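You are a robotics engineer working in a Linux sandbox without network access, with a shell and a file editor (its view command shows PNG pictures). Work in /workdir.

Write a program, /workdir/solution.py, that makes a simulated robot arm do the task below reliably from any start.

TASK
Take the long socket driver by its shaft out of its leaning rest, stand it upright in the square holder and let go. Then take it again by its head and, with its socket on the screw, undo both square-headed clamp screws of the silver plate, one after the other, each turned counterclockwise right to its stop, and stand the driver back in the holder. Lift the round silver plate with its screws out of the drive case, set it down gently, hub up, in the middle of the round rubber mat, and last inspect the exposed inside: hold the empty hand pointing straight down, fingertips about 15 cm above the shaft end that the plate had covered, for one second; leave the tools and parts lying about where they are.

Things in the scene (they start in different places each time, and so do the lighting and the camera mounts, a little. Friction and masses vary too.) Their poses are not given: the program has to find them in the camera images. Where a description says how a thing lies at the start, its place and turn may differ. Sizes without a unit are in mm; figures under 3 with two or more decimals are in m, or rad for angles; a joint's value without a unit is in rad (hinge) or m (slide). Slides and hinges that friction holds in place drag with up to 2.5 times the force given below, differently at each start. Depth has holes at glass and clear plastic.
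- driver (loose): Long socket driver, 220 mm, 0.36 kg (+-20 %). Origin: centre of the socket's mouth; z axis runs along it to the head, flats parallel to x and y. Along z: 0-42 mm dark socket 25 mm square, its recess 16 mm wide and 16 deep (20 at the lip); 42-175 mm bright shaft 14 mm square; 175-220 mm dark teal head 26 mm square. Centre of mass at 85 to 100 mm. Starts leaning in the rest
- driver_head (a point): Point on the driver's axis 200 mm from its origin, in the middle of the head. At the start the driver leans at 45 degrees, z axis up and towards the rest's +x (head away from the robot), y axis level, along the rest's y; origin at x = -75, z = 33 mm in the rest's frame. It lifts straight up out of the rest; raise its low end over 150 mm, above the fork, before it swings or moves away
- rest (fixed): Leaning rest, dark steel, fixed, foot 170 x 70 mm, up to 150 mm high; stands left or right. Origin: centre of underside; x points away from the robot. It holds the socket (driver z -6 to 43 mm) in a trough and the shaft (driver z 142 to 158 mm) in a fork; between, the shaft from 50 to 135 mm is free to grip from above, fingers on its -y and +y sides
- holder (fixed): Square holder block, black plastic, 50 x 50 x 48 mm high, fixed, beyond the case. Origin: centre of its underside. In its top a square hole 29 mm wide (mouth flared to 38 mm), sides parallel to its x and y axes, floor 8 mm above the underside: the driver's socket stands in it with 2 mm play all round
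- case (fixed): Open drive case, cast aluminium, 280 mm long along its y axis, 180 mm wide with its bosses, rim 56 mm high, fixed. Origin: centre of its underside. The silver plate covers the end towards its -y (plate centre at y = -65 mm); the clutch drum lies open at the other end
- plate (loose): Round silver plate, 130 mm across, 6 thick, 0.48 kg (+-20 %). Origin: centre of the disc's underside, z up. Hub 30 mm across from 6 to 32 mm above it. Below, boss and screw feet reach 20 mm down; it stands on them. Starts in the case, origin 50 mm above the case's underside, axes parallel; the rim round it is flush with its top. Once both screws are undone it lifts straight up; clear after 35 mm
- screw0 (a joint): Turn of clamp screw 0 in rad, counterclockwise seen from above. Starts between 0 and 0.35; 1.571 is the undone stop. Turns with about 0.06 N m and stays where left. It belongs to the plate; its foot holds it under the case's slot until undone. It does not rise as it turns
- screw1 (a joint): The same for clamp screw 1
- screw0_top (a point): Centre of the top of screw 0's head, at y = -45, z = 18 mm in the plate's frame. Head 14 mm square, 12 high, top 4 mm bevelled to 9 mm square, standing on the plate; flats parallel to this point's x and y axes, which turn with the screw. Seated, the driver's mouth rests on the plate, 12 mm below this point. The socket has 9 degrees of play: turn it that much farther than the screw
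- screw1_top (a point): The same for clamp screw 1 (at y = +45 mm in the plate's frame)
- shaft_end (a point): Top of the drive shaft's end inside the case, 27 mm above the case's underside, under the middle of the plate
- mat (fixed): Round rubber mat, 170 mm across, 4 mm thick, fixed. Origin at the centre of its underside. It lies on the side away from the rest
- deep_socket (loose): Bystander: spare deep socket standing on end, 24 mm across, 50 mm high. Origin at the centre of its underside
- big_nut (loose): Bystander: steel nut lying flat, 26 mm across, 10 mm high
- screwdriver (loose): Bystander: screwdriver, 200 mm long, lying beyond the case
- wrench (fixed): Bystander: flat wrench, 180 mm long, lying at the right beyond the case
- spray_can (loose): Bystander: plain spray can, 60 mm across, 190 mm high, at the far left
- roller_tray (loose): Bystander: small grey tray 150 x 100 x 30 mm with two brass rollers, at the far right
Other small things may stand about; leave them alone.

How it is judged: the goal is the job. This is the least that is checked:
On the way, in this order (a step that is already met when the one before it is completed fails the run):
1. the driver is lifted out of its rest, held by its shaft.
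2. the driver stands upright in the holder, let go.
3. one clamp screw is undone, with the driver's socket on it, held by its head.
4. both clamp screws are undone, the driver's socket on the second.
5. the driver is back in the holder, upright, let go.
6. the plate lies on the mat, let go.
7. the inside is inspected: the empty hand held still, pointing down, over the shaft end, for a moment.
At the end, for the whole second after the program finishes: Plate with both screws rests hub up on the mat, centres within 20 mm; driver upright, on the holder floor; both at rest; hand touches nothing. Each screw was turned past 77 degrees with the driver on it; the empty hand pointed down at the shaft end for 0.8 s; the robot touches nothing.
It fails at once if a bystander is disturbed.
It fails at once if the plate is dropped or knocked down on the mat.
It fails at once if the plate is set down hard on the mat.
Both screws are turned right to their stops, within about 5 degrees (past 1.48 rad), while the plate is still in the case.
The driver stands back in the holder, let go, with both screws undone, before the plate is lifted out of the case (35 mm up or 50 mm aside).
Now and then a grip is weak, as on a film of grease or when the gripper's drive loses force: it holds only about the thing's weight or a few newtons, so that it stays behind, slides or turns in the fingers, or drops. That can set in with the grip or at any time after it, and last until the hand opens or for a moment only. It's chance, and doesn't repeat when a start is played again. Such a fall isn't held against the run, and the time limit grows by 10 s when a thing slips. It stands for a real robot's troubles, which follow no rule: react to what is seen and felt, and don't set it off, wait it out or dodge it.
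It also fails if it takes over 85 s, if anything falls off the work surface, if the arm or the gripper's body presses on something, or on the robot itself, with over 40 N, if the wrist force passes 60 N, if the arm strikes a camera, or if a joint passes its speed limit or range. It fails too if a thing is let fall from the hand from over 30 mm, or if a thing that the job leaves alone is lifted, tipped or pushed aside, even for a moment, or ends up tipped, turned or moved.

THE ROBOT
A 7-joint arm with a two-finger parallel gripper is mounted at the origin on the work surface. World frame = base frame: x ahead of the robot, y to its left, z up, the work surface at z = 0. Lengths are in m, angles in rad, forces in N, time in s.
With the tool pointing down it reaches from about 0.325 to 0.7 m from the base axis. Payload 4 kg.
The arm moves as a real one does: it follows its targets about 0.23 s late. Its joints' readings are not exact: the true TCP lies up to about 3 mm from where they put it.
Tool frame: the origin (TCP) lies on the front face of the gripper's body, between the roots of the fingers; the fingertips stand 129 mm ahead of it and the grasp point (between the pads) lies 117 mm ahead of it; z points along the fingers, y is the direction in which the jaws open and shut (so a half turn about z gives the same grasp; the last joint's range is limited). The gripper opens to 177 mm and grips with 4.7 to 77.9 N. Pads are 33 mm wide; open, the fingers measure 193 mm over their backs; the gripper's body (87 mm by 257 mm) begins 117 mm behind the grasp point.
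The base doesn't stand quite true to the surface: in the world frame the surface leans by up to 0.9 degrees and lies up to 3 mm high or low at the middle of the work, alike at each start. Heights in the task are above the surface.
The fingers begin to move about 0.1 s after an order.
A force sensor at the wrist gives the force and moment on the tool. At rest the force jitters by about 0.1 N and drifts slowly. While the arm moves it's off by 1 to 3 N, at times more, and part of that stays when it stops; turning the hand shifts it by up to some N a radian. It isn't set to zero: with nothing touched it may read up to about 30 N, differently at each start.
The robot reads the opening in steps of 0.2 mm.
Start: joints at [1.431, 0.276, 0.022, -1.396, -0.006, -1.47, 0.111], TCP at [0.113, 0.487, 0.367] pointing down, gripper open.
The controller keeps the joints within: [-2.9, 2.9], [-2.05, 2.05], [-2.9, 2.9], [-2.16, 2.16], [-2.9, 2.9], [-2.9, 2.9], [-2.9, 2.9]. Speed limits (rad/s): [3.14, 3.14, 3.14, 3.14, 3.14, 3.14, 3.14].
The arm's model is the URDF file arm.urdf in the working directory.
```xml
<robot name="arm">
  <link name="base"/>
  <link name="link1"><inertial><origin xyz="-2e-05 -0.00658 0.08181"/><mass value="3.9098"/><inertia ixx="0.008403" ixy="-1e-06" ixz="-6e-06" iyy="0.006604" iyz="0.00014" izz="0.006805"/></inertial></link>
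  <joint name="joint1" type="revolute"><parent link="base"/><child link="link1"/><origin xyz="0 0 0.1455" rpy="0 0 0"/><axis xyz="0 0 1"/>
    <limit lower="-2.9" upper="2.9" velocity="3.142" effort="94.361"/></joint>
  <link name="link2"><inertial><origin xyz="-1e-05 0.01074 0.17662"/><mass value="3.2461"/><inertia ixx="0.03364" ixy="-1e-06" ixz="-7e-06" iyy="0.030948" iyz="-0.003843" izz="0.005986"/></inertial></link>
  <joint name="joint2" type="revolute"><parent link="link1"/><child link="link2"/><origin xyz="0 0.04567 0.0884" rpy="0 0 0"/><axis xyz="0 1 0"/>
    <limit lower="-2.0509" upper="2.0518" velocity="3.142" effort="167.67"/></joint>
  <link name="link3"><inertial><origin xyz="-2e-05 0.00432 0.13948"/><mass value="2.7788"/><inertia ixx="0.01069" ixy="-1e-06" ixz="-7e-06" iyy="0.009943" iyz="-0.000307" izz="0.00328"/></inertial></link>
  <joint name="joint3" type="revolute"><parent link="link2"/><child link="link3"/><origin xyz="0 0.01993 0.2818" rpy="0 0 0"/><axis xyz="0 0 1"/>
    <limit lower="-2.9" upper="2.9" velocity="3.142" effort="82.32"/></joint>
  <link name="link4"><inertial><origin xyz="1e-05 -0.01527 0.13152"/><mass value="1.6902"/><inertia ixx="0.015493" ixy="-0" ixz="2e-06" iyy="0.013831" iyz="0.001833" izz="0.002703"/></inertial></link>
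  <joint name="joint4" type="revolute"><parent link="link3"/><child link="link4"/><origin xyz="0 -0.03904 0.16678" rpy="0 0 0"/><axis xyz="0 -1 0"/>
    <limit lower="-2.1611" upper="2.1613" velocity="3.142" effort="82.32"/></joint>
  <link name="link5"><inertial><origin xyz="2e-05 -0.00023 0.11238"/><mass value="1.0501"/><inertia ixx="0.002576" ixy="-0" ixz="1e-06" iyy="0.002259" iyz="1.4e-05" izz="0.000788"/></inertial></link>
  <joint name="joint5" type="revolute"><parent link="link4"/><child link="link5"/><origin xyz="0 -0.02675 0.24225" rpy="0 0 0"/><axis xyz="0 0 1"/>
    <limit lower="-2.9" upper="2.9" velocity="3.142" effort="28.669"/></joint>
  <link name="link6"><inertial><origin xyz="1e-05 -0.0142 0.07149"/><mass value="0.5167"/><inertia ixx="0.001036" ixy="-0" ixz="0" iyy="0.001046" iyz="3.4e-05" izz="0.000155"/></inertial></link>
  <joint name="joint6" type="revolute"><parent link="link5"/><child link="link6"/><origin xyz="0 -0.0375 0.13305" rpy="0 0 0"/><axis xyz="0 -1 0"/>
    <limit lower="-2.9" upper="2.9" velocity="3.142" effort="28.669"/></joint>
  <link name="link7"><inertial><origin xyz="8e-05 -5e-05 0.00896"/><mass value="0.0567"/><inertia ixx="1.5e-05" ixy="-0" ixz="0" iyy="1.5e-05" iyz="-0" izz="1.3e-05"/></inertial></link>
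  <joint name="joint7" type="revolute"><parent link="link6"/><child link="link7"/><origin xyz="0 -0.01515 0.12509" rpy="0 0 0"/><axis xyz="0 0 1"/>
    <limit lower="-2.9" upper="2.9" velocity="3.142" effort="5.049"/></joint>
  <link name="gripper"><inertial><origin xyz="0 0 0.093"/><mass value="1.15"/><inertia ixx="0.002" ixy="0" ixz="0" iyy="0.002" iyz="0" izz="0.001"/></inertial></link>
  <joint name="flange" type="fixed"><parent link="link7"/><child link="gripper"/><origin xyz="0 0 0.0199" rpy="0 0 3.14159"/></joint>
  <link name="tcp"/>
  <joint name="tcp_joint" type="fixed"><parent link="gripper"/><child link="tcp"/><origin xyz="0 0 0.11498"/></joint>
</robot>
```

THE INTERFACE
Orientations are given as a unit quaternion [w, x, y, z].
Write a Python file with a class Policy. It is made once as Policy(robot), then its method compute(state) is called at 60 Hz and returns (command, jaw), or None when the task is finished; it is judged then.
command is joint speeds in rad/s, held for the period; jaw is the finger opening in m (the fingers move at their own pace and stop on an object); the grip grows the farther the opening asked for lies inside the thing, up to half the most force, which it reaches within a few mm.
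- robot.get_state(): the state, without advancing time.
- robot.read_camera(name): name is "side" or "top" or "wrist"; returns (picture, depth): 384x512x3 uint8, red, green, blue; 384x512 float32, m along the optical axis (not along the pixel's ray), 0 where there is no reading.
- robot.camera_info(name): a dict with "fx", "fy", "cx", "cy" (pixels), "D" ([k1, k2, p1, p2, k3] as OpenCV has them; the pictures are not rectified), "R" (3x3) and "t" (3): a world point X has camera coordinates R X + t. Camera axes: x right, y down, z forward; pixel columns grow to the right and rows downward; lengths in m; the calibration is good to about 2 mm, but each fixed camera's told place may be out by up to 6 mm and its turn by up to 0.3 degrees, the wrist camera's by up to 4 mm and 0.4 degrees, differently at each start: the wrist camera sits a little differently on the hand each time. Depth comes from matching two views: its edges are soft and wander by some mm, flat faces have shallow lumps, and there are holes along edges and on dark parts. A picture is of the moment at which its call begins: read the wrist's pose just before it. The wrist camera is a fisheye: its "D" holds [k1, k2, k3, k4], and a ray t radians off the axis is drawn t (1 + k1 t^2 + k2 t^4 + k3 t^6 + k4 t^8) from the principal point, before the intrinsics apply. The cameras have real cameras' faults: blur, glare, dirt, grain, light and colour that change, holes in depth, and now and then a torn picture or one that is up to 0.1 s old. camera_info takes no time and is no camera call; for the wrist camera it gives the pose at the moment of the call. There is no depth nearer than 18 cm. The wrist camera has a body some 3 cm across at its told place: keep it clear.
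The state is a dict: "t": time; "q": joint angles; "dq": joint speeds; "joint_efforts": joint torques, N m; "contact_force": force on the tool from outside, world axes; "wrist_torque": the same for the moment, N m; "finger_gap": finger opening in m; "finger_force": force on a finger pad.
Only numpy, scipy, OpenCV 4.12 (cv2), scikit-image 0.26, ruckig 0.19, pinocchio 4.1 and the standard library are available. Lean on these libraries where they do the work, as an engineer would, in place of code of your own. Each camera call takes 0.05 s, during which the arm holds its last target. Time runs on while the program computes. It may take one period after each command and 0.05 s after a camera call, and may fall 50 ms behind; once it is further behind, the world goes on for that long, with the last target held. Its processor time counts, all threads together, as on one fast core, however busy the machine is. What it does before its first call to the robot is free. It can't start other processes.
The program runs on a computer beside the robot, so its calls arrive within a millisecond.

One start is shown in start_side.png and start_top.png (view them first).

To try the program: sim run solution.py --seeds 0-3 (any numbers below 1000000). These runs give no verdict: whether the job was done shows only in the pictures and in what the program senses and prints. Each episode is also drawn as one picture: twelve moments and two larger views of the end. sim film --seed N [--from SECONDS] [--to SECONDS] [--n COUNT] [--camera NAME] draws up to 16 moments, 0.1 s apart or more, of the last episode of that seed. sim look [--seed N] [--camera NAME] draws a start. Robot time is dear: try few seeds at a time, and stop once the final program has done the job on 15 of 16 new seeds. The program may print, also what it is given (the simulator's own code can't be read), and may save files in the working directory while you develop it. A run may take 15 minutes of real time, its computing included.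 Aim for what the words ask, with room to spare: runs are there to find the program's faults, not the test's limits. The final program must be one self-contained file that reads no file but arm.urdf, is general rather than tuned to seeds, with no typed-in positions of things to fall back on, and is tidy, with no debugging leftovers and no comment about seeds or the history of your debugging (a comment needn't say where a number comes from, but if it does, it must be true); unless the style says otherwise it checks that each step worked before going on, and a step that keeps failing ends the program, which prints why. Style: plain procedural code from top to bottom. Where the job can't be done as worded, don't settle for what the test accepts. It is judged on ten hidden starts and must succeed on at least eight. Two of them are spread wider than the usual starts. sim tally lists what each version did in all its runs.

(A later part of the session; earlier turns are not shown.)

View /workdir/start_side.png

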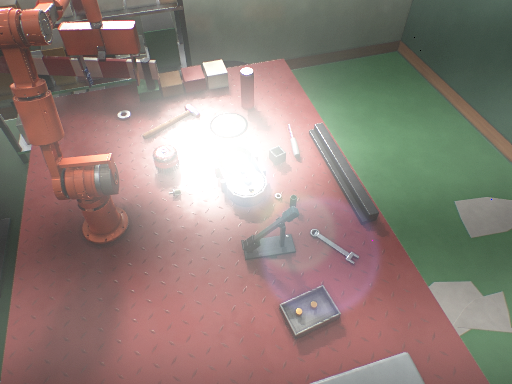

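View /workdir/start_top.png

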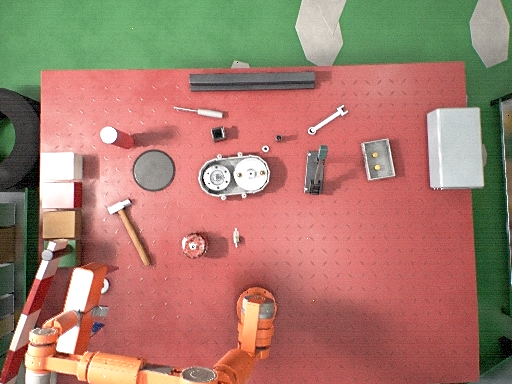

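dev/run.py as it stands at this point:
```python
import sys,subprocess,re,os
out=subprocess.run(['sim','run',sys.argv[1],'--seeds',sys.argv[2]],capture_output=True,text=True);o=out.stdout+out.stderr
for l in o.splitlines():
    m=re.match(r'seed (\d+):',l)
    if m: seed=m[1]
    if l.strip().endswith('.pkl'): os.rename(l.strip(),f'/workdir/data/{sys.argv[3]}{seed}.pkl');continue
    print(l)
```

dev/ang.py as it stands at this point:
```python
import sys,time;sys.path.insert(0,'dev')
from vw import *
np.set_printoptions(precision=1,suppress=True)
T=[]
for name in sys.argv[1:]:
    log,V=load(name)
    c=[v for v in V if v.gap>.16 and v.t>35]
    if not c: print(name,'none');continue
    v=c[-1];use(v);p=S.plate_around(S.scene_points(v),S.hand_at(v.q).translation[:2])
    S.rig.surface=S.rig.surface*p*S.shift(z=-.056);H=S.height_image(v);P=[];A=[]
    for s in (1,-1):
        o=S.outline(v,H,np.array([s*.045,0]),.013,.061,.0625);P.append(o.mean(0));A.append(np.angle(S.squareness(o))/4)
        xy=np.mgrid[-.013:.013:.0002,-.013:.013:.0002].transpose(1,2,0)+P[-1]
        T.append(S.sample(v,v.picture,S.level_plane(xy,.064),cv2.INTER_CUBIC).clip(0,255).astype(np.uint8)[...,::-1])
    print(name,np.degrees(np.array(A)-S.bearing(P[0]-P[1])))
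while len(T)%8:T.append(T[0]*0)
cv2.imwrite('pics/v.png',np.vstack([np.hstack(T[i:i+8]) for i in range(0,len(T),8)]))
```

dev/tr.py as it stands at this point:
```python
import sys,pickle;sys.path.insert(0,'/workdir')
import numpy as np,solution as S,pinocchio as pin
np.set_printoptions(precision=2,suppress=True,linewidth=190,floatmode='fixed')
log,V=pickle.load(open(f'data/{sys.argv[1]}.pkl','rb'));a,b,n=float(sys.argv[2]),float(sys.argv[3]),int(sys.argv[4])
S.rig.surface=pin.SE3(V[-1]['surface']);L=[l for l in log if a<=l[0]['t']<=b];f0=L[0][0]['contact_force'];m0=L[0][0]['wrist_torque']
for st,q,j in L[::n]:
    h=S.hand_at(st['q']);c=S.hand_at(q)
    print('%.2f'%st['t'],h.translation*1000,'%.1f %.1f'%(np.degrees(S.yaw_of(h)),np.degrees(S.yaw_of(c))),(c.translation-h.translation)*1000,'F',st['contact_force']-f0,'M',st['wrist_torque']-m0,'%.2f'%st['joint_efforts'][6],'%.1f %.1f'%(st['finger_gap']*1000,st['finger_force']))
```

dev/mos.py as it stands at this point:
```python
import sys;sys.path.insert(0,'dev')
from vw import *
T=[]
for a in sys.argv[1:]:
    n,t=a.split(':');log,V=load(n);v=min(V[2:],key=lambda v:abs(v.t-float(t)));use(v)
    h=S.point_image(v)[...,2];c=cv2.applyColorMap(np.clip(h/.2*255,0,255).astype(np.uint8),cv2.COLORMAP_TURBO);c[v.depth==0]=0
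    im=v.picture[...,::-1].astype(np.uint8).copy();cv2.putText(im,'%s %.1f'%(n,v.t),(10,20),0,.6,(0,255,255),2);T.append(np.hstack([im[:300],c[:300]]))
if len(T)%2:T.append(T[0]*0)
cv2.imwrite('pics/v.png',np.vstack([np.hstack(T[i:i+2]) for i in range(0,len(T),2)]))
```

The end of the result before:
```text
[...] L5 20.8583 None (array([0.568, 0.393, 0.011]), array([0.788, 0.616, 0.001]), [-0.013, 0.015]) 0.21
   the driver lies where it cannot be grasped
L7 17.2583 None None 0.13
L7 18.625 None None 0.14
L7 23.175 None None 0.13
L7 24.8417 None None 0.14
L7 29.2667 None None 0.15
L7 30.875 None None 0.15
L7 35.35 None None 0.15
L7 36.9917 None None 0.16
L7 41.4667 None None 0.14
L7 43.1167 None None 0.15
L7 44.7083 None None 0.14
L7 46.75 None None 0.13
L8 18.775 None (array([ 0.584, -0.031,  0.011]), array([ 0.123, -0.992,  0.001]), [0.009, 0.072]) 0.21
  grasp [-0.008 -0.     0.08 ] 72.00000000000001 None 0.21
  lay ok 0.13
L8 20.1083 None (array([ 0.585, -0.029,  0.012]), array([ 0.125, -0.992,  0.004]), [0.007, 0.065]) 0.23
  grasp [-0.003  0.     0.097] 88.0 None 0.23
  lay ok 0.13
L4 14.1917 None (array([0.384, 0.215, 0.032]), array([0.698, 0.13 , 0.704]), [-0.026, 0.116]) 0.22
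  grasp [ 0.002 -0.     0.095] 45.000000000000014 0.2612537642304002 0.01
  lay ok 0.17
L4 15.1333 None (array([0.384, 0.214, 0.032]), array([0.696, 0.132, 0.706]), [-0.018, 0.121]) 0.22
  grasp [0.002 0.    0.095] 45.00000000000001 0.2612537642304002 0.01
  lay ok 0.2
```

```bash
cd /workdir; echo '{"closeup":1,"drops":[["by its shaft",0.0,2.2]]}' > dev/inject.json; python dev/run.py dev/logged.py 4,5,8,9 L | grep -v "plate moved\|plate in hand\|at its stop"; echo '{"closeup":1,"drops":[["by its head",0.3,2.5],["screw 1 is at",0.8,3.5]]}' > dev/inject.json; python dev/run.py dev/logged.py 7,10,11,12 L | grep -v "plate moved\|plate in hand\|at its stop"
```

```text
seed 4: ran (75.02 s, 0.93 s of it while the program computed)
  peaks (forces smoothed over 0.04 s; joint_speed as a share of its limit): {'wrist_N': 12.79, 'joint_speed': 0.74}
  printed:
      7.5 s  measured the plate, its screws and the holder
     12.4 s  holding the driver by its shaft
       INJECT drop at 12.5
     13.0 s  slip of the driver: it slid out of the fingers
     16.4 s  the driver lies at [0.3857 0.2136 0.033 ] [0.6442 0.0663 0.762 ]
     19.1 s  slip of the driver: the grip is weak
     22.7 s  the driver lies at [0.385  0.2147 0.0334] [0.6481 0.0655 0.7588]
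     25.9 s  holding the driver by its shaft
     32.2 s  stood the driver in the holder
     35.9 s  holding the driver by its head
     43.1 s  turned 105.4 extra 0.05
     51.5 s  turned 106.4 extra 0.05
     56.9 s  stood the driver in the holder
     63.1 s  holding the plate
     67.0 s  mat: met True at 1.3
     67.4 s  set the plate down
     68.6 s  plate at [ 0.5421 -0.3582  0.0305] mat [ 0.542 -0.358]
     71.6 s  inspected the inside of the case
seed 5: ran (20.12 s, 0.84 s of it while the program computed)
  peaks (forces smoothed over 0.04 s; joint_speed as a share of its limit): {'wrist_N': 5.72, 'joint_speed': 0.71}
  printed:
      7.1 s  measured the plate, its screws and the holder
     12.0 s  holding the driver by its shaft
       INJECT drop at 13.9
     14.4 s  slip of the driver: it slid out of the fingers
     18.3 s  the driver lies at [0.5461 0.3463 0.0106] [0.9181 0.3962 0.0017]
     18.3 s  stopped: the driver lies where it cannot be grasped
seed 8: ran (70.96 s, 0.64 s of it while the program computed)
  peaks (forces smoothed over 0.04 s; joint_speed as a share of its limit): {'wrist_N': 13.17, 'joint_speed': 0.73}
  printed:
      7.4 s  measured the plate, its screws and the holder
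     12.2 s  holding the driver by its shaft
       INJECT drop at 12.3
     12.8 s  slip of the driver: it slid out of the fingers
     16.1 s  the driver lies at [ 0.3955 -0.2183  0.0332] [ 0.6974 -0.1039  0.7091]
     19.3 s  holding the driver by its shaft
     27.1 s  stood the driver in the holder
     31.8 s  holding the driver by its head
     38.4 s  turned 104.3 extra 0.05
     46.6 s  turned 105.0 extra 0.05
     51.9 s  stood the driver in the holder
     58.1 s  holding the plate
     62.5 s  mat: met True at -1.1
     62.9 s  set the plate down
     64.1 s  plate at [0.473  0.2994 0.0285] mat [0.474 0.298]
     67.3 s  inspected the inside of the case
seed 9: ran (72.84 s, 0.78 s of it while the program computed)
  peaks (forces smoothed over 0.04 s; joint_speed as a share of its limit): {'wrist_N': 12.2, 'joint_speed': 0.72}
  printed:
      7.2 s  measured the plate, its screws and the holder
     12.3 s  holding the driver by its shaft
       INJECT drop at 13.1
     13.6 s  slip of the driver: it slid out of the fingers
     17.1 s  the driver lies at [ 0.3902 -0.2283  0.0136] [ 0.7987 -0.6017  0.0042]
     20.7 s  holding the driver by its shaft
     27.8 s  stood the driver in the holder
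     32.6 s  holding the driver by its head
     39.5 s  turned 104.7 extra 0.05
     47.6 s  turned 104.8 extra 0.05
     53.2 s  stood the driver in the holder
     60.1 s  holding the plate
     64.4 s  mat: met True at -1.3
     64.8 s  set the plate down
     66.1 s  plate at [0.5888 0.3398 0.0293] mat [0.59 0.34]
     69.2 s  inspected the inside of the case
seed 4 drawn, picture: /workdir/pics/film_36_4.png
seed 5 drawn, picture: /workdir/pics/film_36_5.png
seed 8 drawn, picture: /workdir/pics/film_36_8.png
seed 9 drawn, picture: /workdir/pics/film_36_9.png
4 run
seed 7: ran (96.21 s, 0.72 s of it while the program computed)
  peaks (forces smoothed over 0.04 s; joint_speed as a share of its limit): {'wrist_N': 14.09, 'joint_speed': 0.71}
  printed:
      7.0 s  measured the plate, its screws and the holder
     12.2 s  holding the driver by its shaft
     18.4 s  stood the driver in the holder
     23.2 s  holding the driver by its head
       INJECT drop at 24.9
     25.6 s  slip of the driver: it slid out of the fingers
     30.3 s  the driver lies at [0.4823 0.0634 0.1114] [-0.0939 -0.8856 -0.4549]
     34.3 s  holding the driver by its shaft
     42.2 s  stood the driver in the holder
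     47.2 s  holding the driver by its head
     54.2 s  turned 105.8 extra 0.05
     63.1 s  turned 114.2 extra 0.00
     63.5 s  the stop of screw 0 was not felt
     71.5 s  turned 102.3 extra 0.05
     77.0 s  stood the driver in the holder
     83.5 s  holding the plate
     87.8 s  mat: met True at -1.2
     88.3 s  set the plate down
     89.5 s  plate at [0.4807 0.3819 0.0293] mat [0.482 0.382]
     92.6 s  inspected the inside of the case
seed 10: stopped at 85.00 s: out of time (85.0 s, 0.7 s of it while the program computed)
  peaks (forces smoothed over 0.04 s; joint_speed as a share of its limit): {'wrist_N': 13.77, 'joint_speed': 0.76}
  printed:
      7.1 s  measured the plate, its screws and the holder
     12.0 s  holding the driver by its shaft
     21.2 s  stood the driver in the holder
     25.9 s  holding the driver by its head
     33.1 s  turned 105.8 extra 0.05
       INJECT drop at 36.3
     36.8 s  slip of the driver: it slid out of the fingers
     41.4 s  the driver lies at [ 0.4268 -0.0248  0.1116] [-0.1816 -0.8716 -0.4552]
     45.4 s  holding the driver by its shaft
     53.0 s  stood the driver in the holder
     57.6 s  holding the driver by its head
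     65.1 s  turned 105.2 extra 0.05
     70.6 s  stood the driver in the holder
     77.0 s  holding the plate
     81.4 s  mat: met True at -1.6
     81.9 s  set the plate down
     83.1 s  plate at [0.5307 0.3538 0.0298] mat [0.532 0.354]
seed 11: ran (41.54 s, 0.79 s of it while the program computed)
  peaks (forces smoothed over 0.04 s; joint_speed as a share of its limit): {'wrist_N': 12.5, 'joint_speed': 0.71}
  printed:
      7.1 s  measured the plate, its screws and the holder
     12.0 s  holding the driver by its shaft
     20.7 s  stood the driver in the holder
     25.4 s  holding the driver by its head
     32.8 s  turned 107.0 extra 0.05
       INJECT drop at 34.8
     35.3 s  slip of the driver: it slid out of the fingers
     39.8 s  the driver lies at [0.4459 0.1164 0.0701] [-0.336  -0.9405 -0.0512]
     39.8 s  stopped: the driver lies where it cannot be grasped
seed 12: stopped at 85.00 s: out of time (85.0 s, 1.67 s of it while the program computed)
  peaks (forces smoothed over 0.04 s; joint_speed as a share of its limit): {'wrist_N': 16.22, 'joint_speed': 0.72}
  printed:
      7.2 s  measured the plate, its screws and the holder
     12.2 s  holding the driver by its shaft
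     20.6 s  stood the driver in the holder
     25.3 s  holding the driver by its head
       INJECT drop at 26.7
     27.2 s  slip of the driver: it slid out of the fingers
     31.5 s  the driver lies at [0.6453 0.0785 0.0124] [ 0.2074 -0.9782  0.0053]
     34.2 s  slip of the driver: the fingers did not close on it
     38.5 s  the driver lies at [0.6453 0.0786 0.0123] [ 0.2067 -0.9784  0.0051]
     42.7 s  holding the driver by its shaft
     49.4 s  slip of the driver: it was laid down for a better grasp
     54.3 s  the driver lies at [0.6716 0.1895 0.0109] [-0.8372  0.5468  0.0068]
     58.6 s  holding the driver by its shaft
     66.9 s  stood the driver in the holder
     71.6 s  holding the driver by its head
     79.1 s  turned 106.5 extra 0.05
seed 7 drawn, picture: /workdir/pics/film_40_7.png
seed 10 drawn, picture: /workdir/pics/film_40_10.png
seed 11 drawn, picture: /workdir/pics/film_40_11.png
seed 12 drawn, picture: /workdir/pics/film_40_12.png
4 run
```

```bash
cd /workdir; python dev/ang.py L4 L8 L9 L7;cp pics/v.png pics/ang.png; python dev/tr.py L7 59.5 63.6 7 | cut -c1-140;echo;  python dev/tr.py L7 70 71.8 6 | cut -c1-140; echo; python dev/tr.py L12 33 34.3 4|cut -c1-140; python dev/mos.py L11:40 L5:18.3 L12:31.5 L12:54.3 L7:30 L7:58.5
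```

View /workdir/pics/v.png

View /workdir/pics/ang.png

```text
L4 [-0.3  1.2]
L8 [-0.4  1.6]
L9 [-0.9 -1.6]
L7 [-1.1 -2.6]
59.51 [464.97  -2.09 266.47] -86.1 -86.1 [ 0.51 -0.42 -3.81] F [0.00 0.00 0.00] M [0.00 0.00 0.00] 0.15 25.9 38.9
59.62 [465.19  -2.22 263.26] -86.1 -86.1 [ 0.29 -0.29 -4.10] F [0.41 0.94 1.71] M [-0.01  0.01 -0.00] 0.16 25.9 38.9
59.74 [465.31  -2.21 259.41] -86.1 -86.1 [ 0.18 -0.30 -2.76] F [0.01 0.31 0.07] M [-0.01 -0.02  0.02] 0.15 25.9 38.9
59.86 [465.41  -2.20 256.64] -86.1 -86.1 [ 0.08 -0.30 -2.08] F [-0.03  0.94  0.27] M [ 0.01 -0.01  0.00] 0.15 25.9 38.9
59.98 [465.49  -2.19 254.35] -86.1 -86.1 [-0.01 -0.31 -1.89] F [0.49 1.50 0.24] M [0.01 0.01 0.01] 0.15 25.9 38.9
60.09 [465.53  -2.20 252.15] -86.1 -86.1 [-0.04 -0.31 -1.79] F [0.36 1.02 0.51] M [0.00 0.01 0.01] 0.15 25.9 38.9
60.21 [465.61  -2.33 251.35] -86.1 -86.1 [-0.12 -0.18  0.03] F [-0.59  1.44 12.89] M [ 0.30  0.49 -0.00] 0.16 25.9 39.0
60.33 [465.62  -1.83 251.31] -86.1 -85.7 [-0.13 -0.68  0.08] F [-1.48  0.82 15.30] M [0.00 0.72 0.00] 0.16 25.9 39.0
60.44 [465.62  -1.87 251.31] -85.8 -82.6 [-0.05 -0.62  0.22] F [-1.94  1.37 15.34] M [ 0.09  0.68 -0.09] -0.26 25.9 39.0
60.56 [465.74  -1.89 251.33] -82.3 -76.4 [-0.02 -0.58  0.30] F [ 0.44  1.42 13.28] M [ 0.10  0.25 -0.09] -0.26 25.9 39.0
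60.67 [465.91  -1.84 251.35] -75.6 -68.4 [-0.01 -0.57  0.04] F [ 0.17  2.01 11.94] M [ 0.16 -0.00 -0.12] -0.26 25.9 38.9
60.79 [466.01  -1.75 251.35] -67.6 -60.3 [ 0.07 -0.58 -0.13] F [ 1.06  1.89 13.58] M [ 0.34 -0.01 -0.26] -0.40 25.9 38.9
60.91 [466.21  -1.63 251.34] -59.5 -52.3 [ 0.03 -0.59 -0.39] F [ 0.98  0.95 11.11] M [ 0.40 -0.00 -0.28] -0.40 25.9 38.9
61.02 [466.44  -1.56 251.35] -51.4 -44.3 [-0.04 -0.52 -0.69] F [-0.37  2.58 12.37] M [ 0.52  0.07 -0.29] -0.40 25.9 38.9
61.14 [466.61  -1.48 251.34] -43.3 -36.3 [-0.10 -0.46 -0.96] F [ 0.47  3.77 12.25] M [ 0.72  0.09 -0.30] -0.40 25.9 38.9
61.26 [466.80  -1.31 251.34] -35.3 -28.3 [-0.18 -0.47 -1.19] F [ 0.34  2.09 12.93] M [ 0.70  0.22 -0.31] -0.40 25.9 38.9
61.38 [466.96  -1.11 251.33] -27.2 -20.2 [-0.26 -0.49 -1.34] F [-1.44  0.93 14.08] M [ 0.70  0.34 -0.31] -0.41 25.9 38.9
61.49 [467.05  -0.90 251.32] -19.2 -12.2 [-0.30 -0.51 -1.28] F [-0.32  2.55 14.59] M [ 0.68  0.38 -0.31] -0.41 25.9 39.0
61.61 [467.09  -0.67 251.32] -11.2 -5.1 [-0.30 -0.57 -1.30] F [ 0.40  2.49 14.49] M [ 0.70  0.39 -0.31] -0.41 25.9 39.0
61.73 [467.09  -0.48 251.31] -4.7 -1.1 [-0.30 -0.66 -1.15] F [-1.11  2.28 14.74] M [ 0.71  0.39 -0.29] -0.40 25.9 39.0
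61.84 [467.08  -0.38 251.31] -1.1 0.6 [-0.29 -0.72 -1.03] F [-0.25  1.97 15.48] M [ 0.70  0.40 -0.30] -0.40 25.9 39.0
61.96 [467.08  -0.33 251.30] 0.7 2.3 [-0.29 -0.72 -0.80] F [-0.08  2.58 15.69] M [ 0.70  0.38 -0.30] -0.42 25.9 39.0
62.08 [467.08  -0.29 251.30] 2.3 4.0 [-0.29 -0.73 -0.58] F [ 0.07  2.54 15.61] M [ 0.71  0.40 -0.28] -0.41 25.9 39.0
62.19 [467.07  -0.25 251.30] 3.9 5.6 [-0.29 -0.73 -0.37] F [-0.27  2.12 15.88] M [ 0.70  0.40 -0.30] -0.41 25.9 39.0
62.31 [467.06  -0.20 251.30] 5.5 7.3 [-0.29 -0.73 -0.13] F [ 0.04  1.88 15.54] M [ 0.70  0.42 -0.30] -0.41 25.9 39.0
62.42 [467.06  -0.16 251.30] 7.2 9.0 [-0.29 -0.74  0.13] F [ 0.51  2.25 15.85] M [ 0.70  0.43 -0.29] -0.40 25.9 39.0
62.54 [467.09  -0.09 251.31] 8.8 10.7 [-0.33 -0.76  0.24] F [ 0.16  2.02 14.76] M [ 0.65  0.44 -0.32] -0.43 25.9 39.0
62.66 [467.11  -0.06 251.33] 10.5 12.3 [-0.35 -0.75  0.24] F [ 1.46  1.53 13.48] M [ 0.55  0.07 -0.30] -0.43 25.9 39.0
62.77 [467.88  -0.04 251.34] 12.2 14.0 [-1.13 -0.73  0.06] F [ 0.17  2.33 12.77] M [ 0.33  0.01 -0.31] -0.43 25.9 39.0
62.89 [468.62  -0.00 251.34] 13.8 15.7 [-1.89 -0.73 -0.22] F [ 0.98  1.11 12.50] M [ 0.27  0.01 -0.31] -0.44 25.9 39.0
63.01 [468.81   0.03 251.35] 15.5 17.3 [-2.09 -0.73 -0.50] F [ 2.40  1.04 11.31] M [ 0.34 -0.58 -0.31] -0.44 25.9 39.0
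63.12 [469.12   0.11 251.36] 17.2 16.3 [-2.39 -0.83  0.01] F [ 2.42  1.53 11.43] M [ 0.48 -0.56 -0.30] -0.45 25.9 39.0
63.24 [469.20   0.16 251.36] 16.3 9.9 [-2.44 -1.04  0.22] F [ 2.25  0.46 10.00] M [ 0.33 -0.57 -0.07] 0.14 25.9 38.9
63.36 [469.19   0.04 251.37] 9.4 2.5 [-2.41 -1.10  0.46] F [ 3.57  1.05 11.77] M [ 0.02 -0.56 -0.03] 0.20 25.9 38.9
63.48 [469.11  -0.35 251.36] 2.9 1.7 [-2.32 -0.72  0.54] F [ 0.87  0.50 11.81] M [ 0.04 -0.22 -0.04] 0.19 25.9 39.0
63.59 [469.00  -0.48 251.42] 1.7 1.7 [-2.21 -0.60  4.07] F [1.50 0.74 7.83] M [ 0.04 -0.37 -0.05] 0.19 25.9 38.9

70.01 [469.45  -0.69 258.03] -1.7 -1.7 [ 0.07 -0.18 -2.49] F [0.00 0.00 0.00] M [0.00 0.00 0.00] 0.15 25.9 38.9
70.11 [469.56  -0.57 255.90] -1.6 -1.7 [-0.03 -0.30 -2.16] F [-0.27  0.41  0.09] M [ 0.01 -0.02 -0.00] 0.15 25.9 38.9
70.21 [469.58  -0.50 253.89] -1.6 -1.7 [-0.06 -0.37 -1.96] F [ 0.03 -0.50 -0.02] M [ 0.01 -0.02  0.00] 0.15 25.9 38.9
70.31 [469.60  -0.47 251.97] -1.6 -1.7 [-0.07 -0.40 -1.83] F [-0.10 -0.26  0.02] M [-0.02 -0.02  0.01] 0.14 25.9 39.0
70.41 [469.80  -0.48 251.36] -1.6 -1.7 [-0.28 -0.39 -0.00] F [-1.23  0.46 11.81] M [0.08 0.42 0.00] 0.16 25.9 38.9
70.51 [469.92  -0.50 251.29] -1.6 -1.6 [-0.40 -0.37  0.07] F [-2.57  0.28 17.70] M [ 0.12  0.78 -0.00] 0.16 25.9 38.9
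70.61 [469.92  -0.50 251.29] -1.6 -0.3 [-0.40 -0.33  0.50] F [-2.31  0.10 17.61] M [0.13 0.77 0.01] -0.16 25.9 38.9
70.71 [469.81  -0.49 251.33] -1.0 1.1 [-0.28 -0.31  0.76] F [-1.54 -0.01 13.83] M [ 0.13  0.49 -0.07] -0.25 25.9 38.9
70.81 [469.72  -0.46 251.37] 0.5 2.5 [-0.19 -0.31  0.57] F [-0.97  0.19 10.86] M [ 0.14  0.18 -0.05] -0.22 25.9 38.9
70.91 [469.72  -0.45 251.38] 1.9 4.0 [-0.19 -0.28  0.19] F [-1.35  0.66 10.49] M [ 0.18  0.11 -0.05] -0.22 25.9 38.9
71.01 [469.72  -0.42 251.38] 3.4 5.4 [-0.20 -0.28 -0.19] F [-0.43  0.88 10.86] M [ 0.17  0.11 -0.04] -0.24 25.9 38.9
71.11 [469.70  -0.39 251.38] 4.8 6.8 [-0.18 -0.27 -0.55] F [-0.69 -0.10 10.93] M [ 0.20  0.19 -0.06] -0.23 25.9 39.0
71.21 [469.67  -0.36 251.37] 6.3 8.3 [-0.16 -0.27 -0.91] F [-1.01  0.34 11.53] M [ 0.17  0.29 -0.06] -0.24 25.9 39.0
71.31 [469.65  -0.32 251.37] 7.7 9.7 [-0.14 -0.28 -1.22] F [-1.39  0.58 11.35] M [ 0.23  0.39 -0.05] -0.24 25.9 39.0
71.41 [469.62  -0.22 251.37] 9.2 11.1 [-0.13 -0.34 -1.55] F [-1.47  0.92 10.98] M [ 0.20  0.49 -0.07] -0.26 25.9 39.0
71.51 [469.61  -0.18 251.37] 10.6 10.6 [-0.11 -0.39 -0.00] F [-2.08  1.11 11.85] M [ 0.26  0.58 -0.09] -0.30 25.9 39.0
71.61 [469.64  -0.14 251.36] 11.3 7.5 [-0.13 -0.51  0.11] F [-1.94  0.56 11.73] M [ 0.23  0.66 -0.06] 0.08 25.9 39.0
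71.71 [469.65  -0.07 251.37] 8.1 -0.1 [-0.13 -0.76  0.36] F [-2.49  0.68 12.47] M [-0.12  0.59  0.10] 0.25 25.9 38.9

33.00 [662.70   0.19 194.44] -79.1 -78.0 [ -0.81   0.01 -41.95] F [0.00 0.00 0.00] M [0.00 0.00 0.00] -0.16 34.1 0.0
33.07 [662.46   0.52 168.68] -79.0 -78.0 [ -0.57  -0.32 -44.71] F [-1.37 -2.21 -1.06] M [-0.06  0.02  0.01] -0.16 34.1 0.0
33.13 [662.72   0.88 141.48] -78.6 -78.0 [ -0.83  -0.68 -43.44] F [ 2.39 -0.39 -2.11] M [-0.07 -0.02 -0.02] -0.16 34.1 0.0
33.20 [662.27   1.55 113.38] -78.4 -78.0 [ -0.37  -1.35 -36.38] F [ 1.10 -0.82 -2.89] M [-0.15 -0.01  0.01] -0.16 34.1 0.0
33.27 [661.84   1.48  88.90] -78.3 -78.0 [  0.06  -1.28 -26.48] F [-0.65 -1.23 -0.79] M [-0.16 -0.01  0.02] -0.16 34.1 0.0
33.33 [661.50   1.07  70.17] -78.2 -78.0 [  0.40  -0.87 -15.57] F [ 1.45 -0.63 -5.47] M [-0.19 -0.03  0.00] -0.15 34.1 0.0
33.40 [661.47   0.99  58.42] -78.2 -78.0 [ 0.43 -0.79 -6.19] F [ 0.10 -1.20 -3.72] M [-0.16 -0.01 -0.00] -0.15 34.1 0.0
33.47 [661.70   0.98  53.00] -78.1 -78.0 [ 0.20 -0.78 -0.97] F [ 0.55 -1.49 -4.00] M [-0.14 -0.01  0.00] -0.14 34.1 0.0
33.53 [662.10   0.93  51.99] -78.0 -78.0 [-0.21 -0.73 -2.20] F [ 1.21 -1.93 -2.45] M [-0.09 -0.02 -0.01] -0.15 34.1 0.0
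33.60 [662.60   0.91  51.47] -77.9 -78.0 [-0.70 -0.72 -7.55] F [ 0.99 -1.39 -2.24] M [-0.02  0.01 -0.00] -0.15 34.1 0.1
33.67 [662.65   1.20  50.27] -77.4 -77.4 [0.00 0.00 0.00] F [ 1.14 -5.54 12.37] M [1.03 0.11 0.04] -0.08 34.1 7.2
33.73 [664.09  -2.49  44.92] -78.1 -77.4 [-1.44  3.69  5.35] F [ 9.27 -5.76 -5.84] M [-0.86 -0.68 -0.33] -0.16 34.1 0.0
33.80 [662.49  -1.35  41.37] -78.3 -77.4 [0.16 2.55 8.89] F [ 1.25 -4.86 -4.44] M [-0.37  0.02  0.03] -0.15 34.1 0.0
33.87 [662.85   0.38  42.10] -78.1 -77.4 [-0.20  0.83  8.17] F [ 3.66 -8.02  1.39] M [-0.67 -0.31 -0.25] -0.19 34.1 3.2
33.93 [662.00  -0.39  42.86] -78.1 -77.4 [0.65 1.60 7.41] F [ 1.92 -2.56 -1.73] M [-0.10 -0.07 -0.05] -0.16 27.3 0.2
34.00 [660.29  -1.45  43.44] -78.1 -77.4 [2.36 2.65 6.82] F [ 0.26 -2.72 -3.31] M [-0.20  0.05  0.05] -0.15 15.5 0.0
34.07 [660.69  -0.58  45.00] -78.0 -77.4 [1.96 1.78 5.26] F [ 1.00 -1.60 -3.27] M [-0.10 -0.00  0.01] -0.15 4.5 0.0
34.13 [661.26   0.68  46.59] -77.7 -77.4 [1.38 0.52 3.68] F [ 1.89 -1.22 -2.11] M [-0.06 -0.00  0.00] -0.16 1.0 0.0
34.20 [661.68   2.03  47.76] -77.5 -77.4 [ 0.97 -0.83  2.51] F [ 1.67 -1.77 -2.53] M [-0.07 -0.01 -0.00] -0.16 0.4 0.0
34.27 [661.96   2.37  48.60] -77.4 -77.4 [ 0.69 -1.17  1.67] F [ 1.14 -1.76 -1.96] M [-0.07 -0.02 -0.01] -0.15 0.4 0.0
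```

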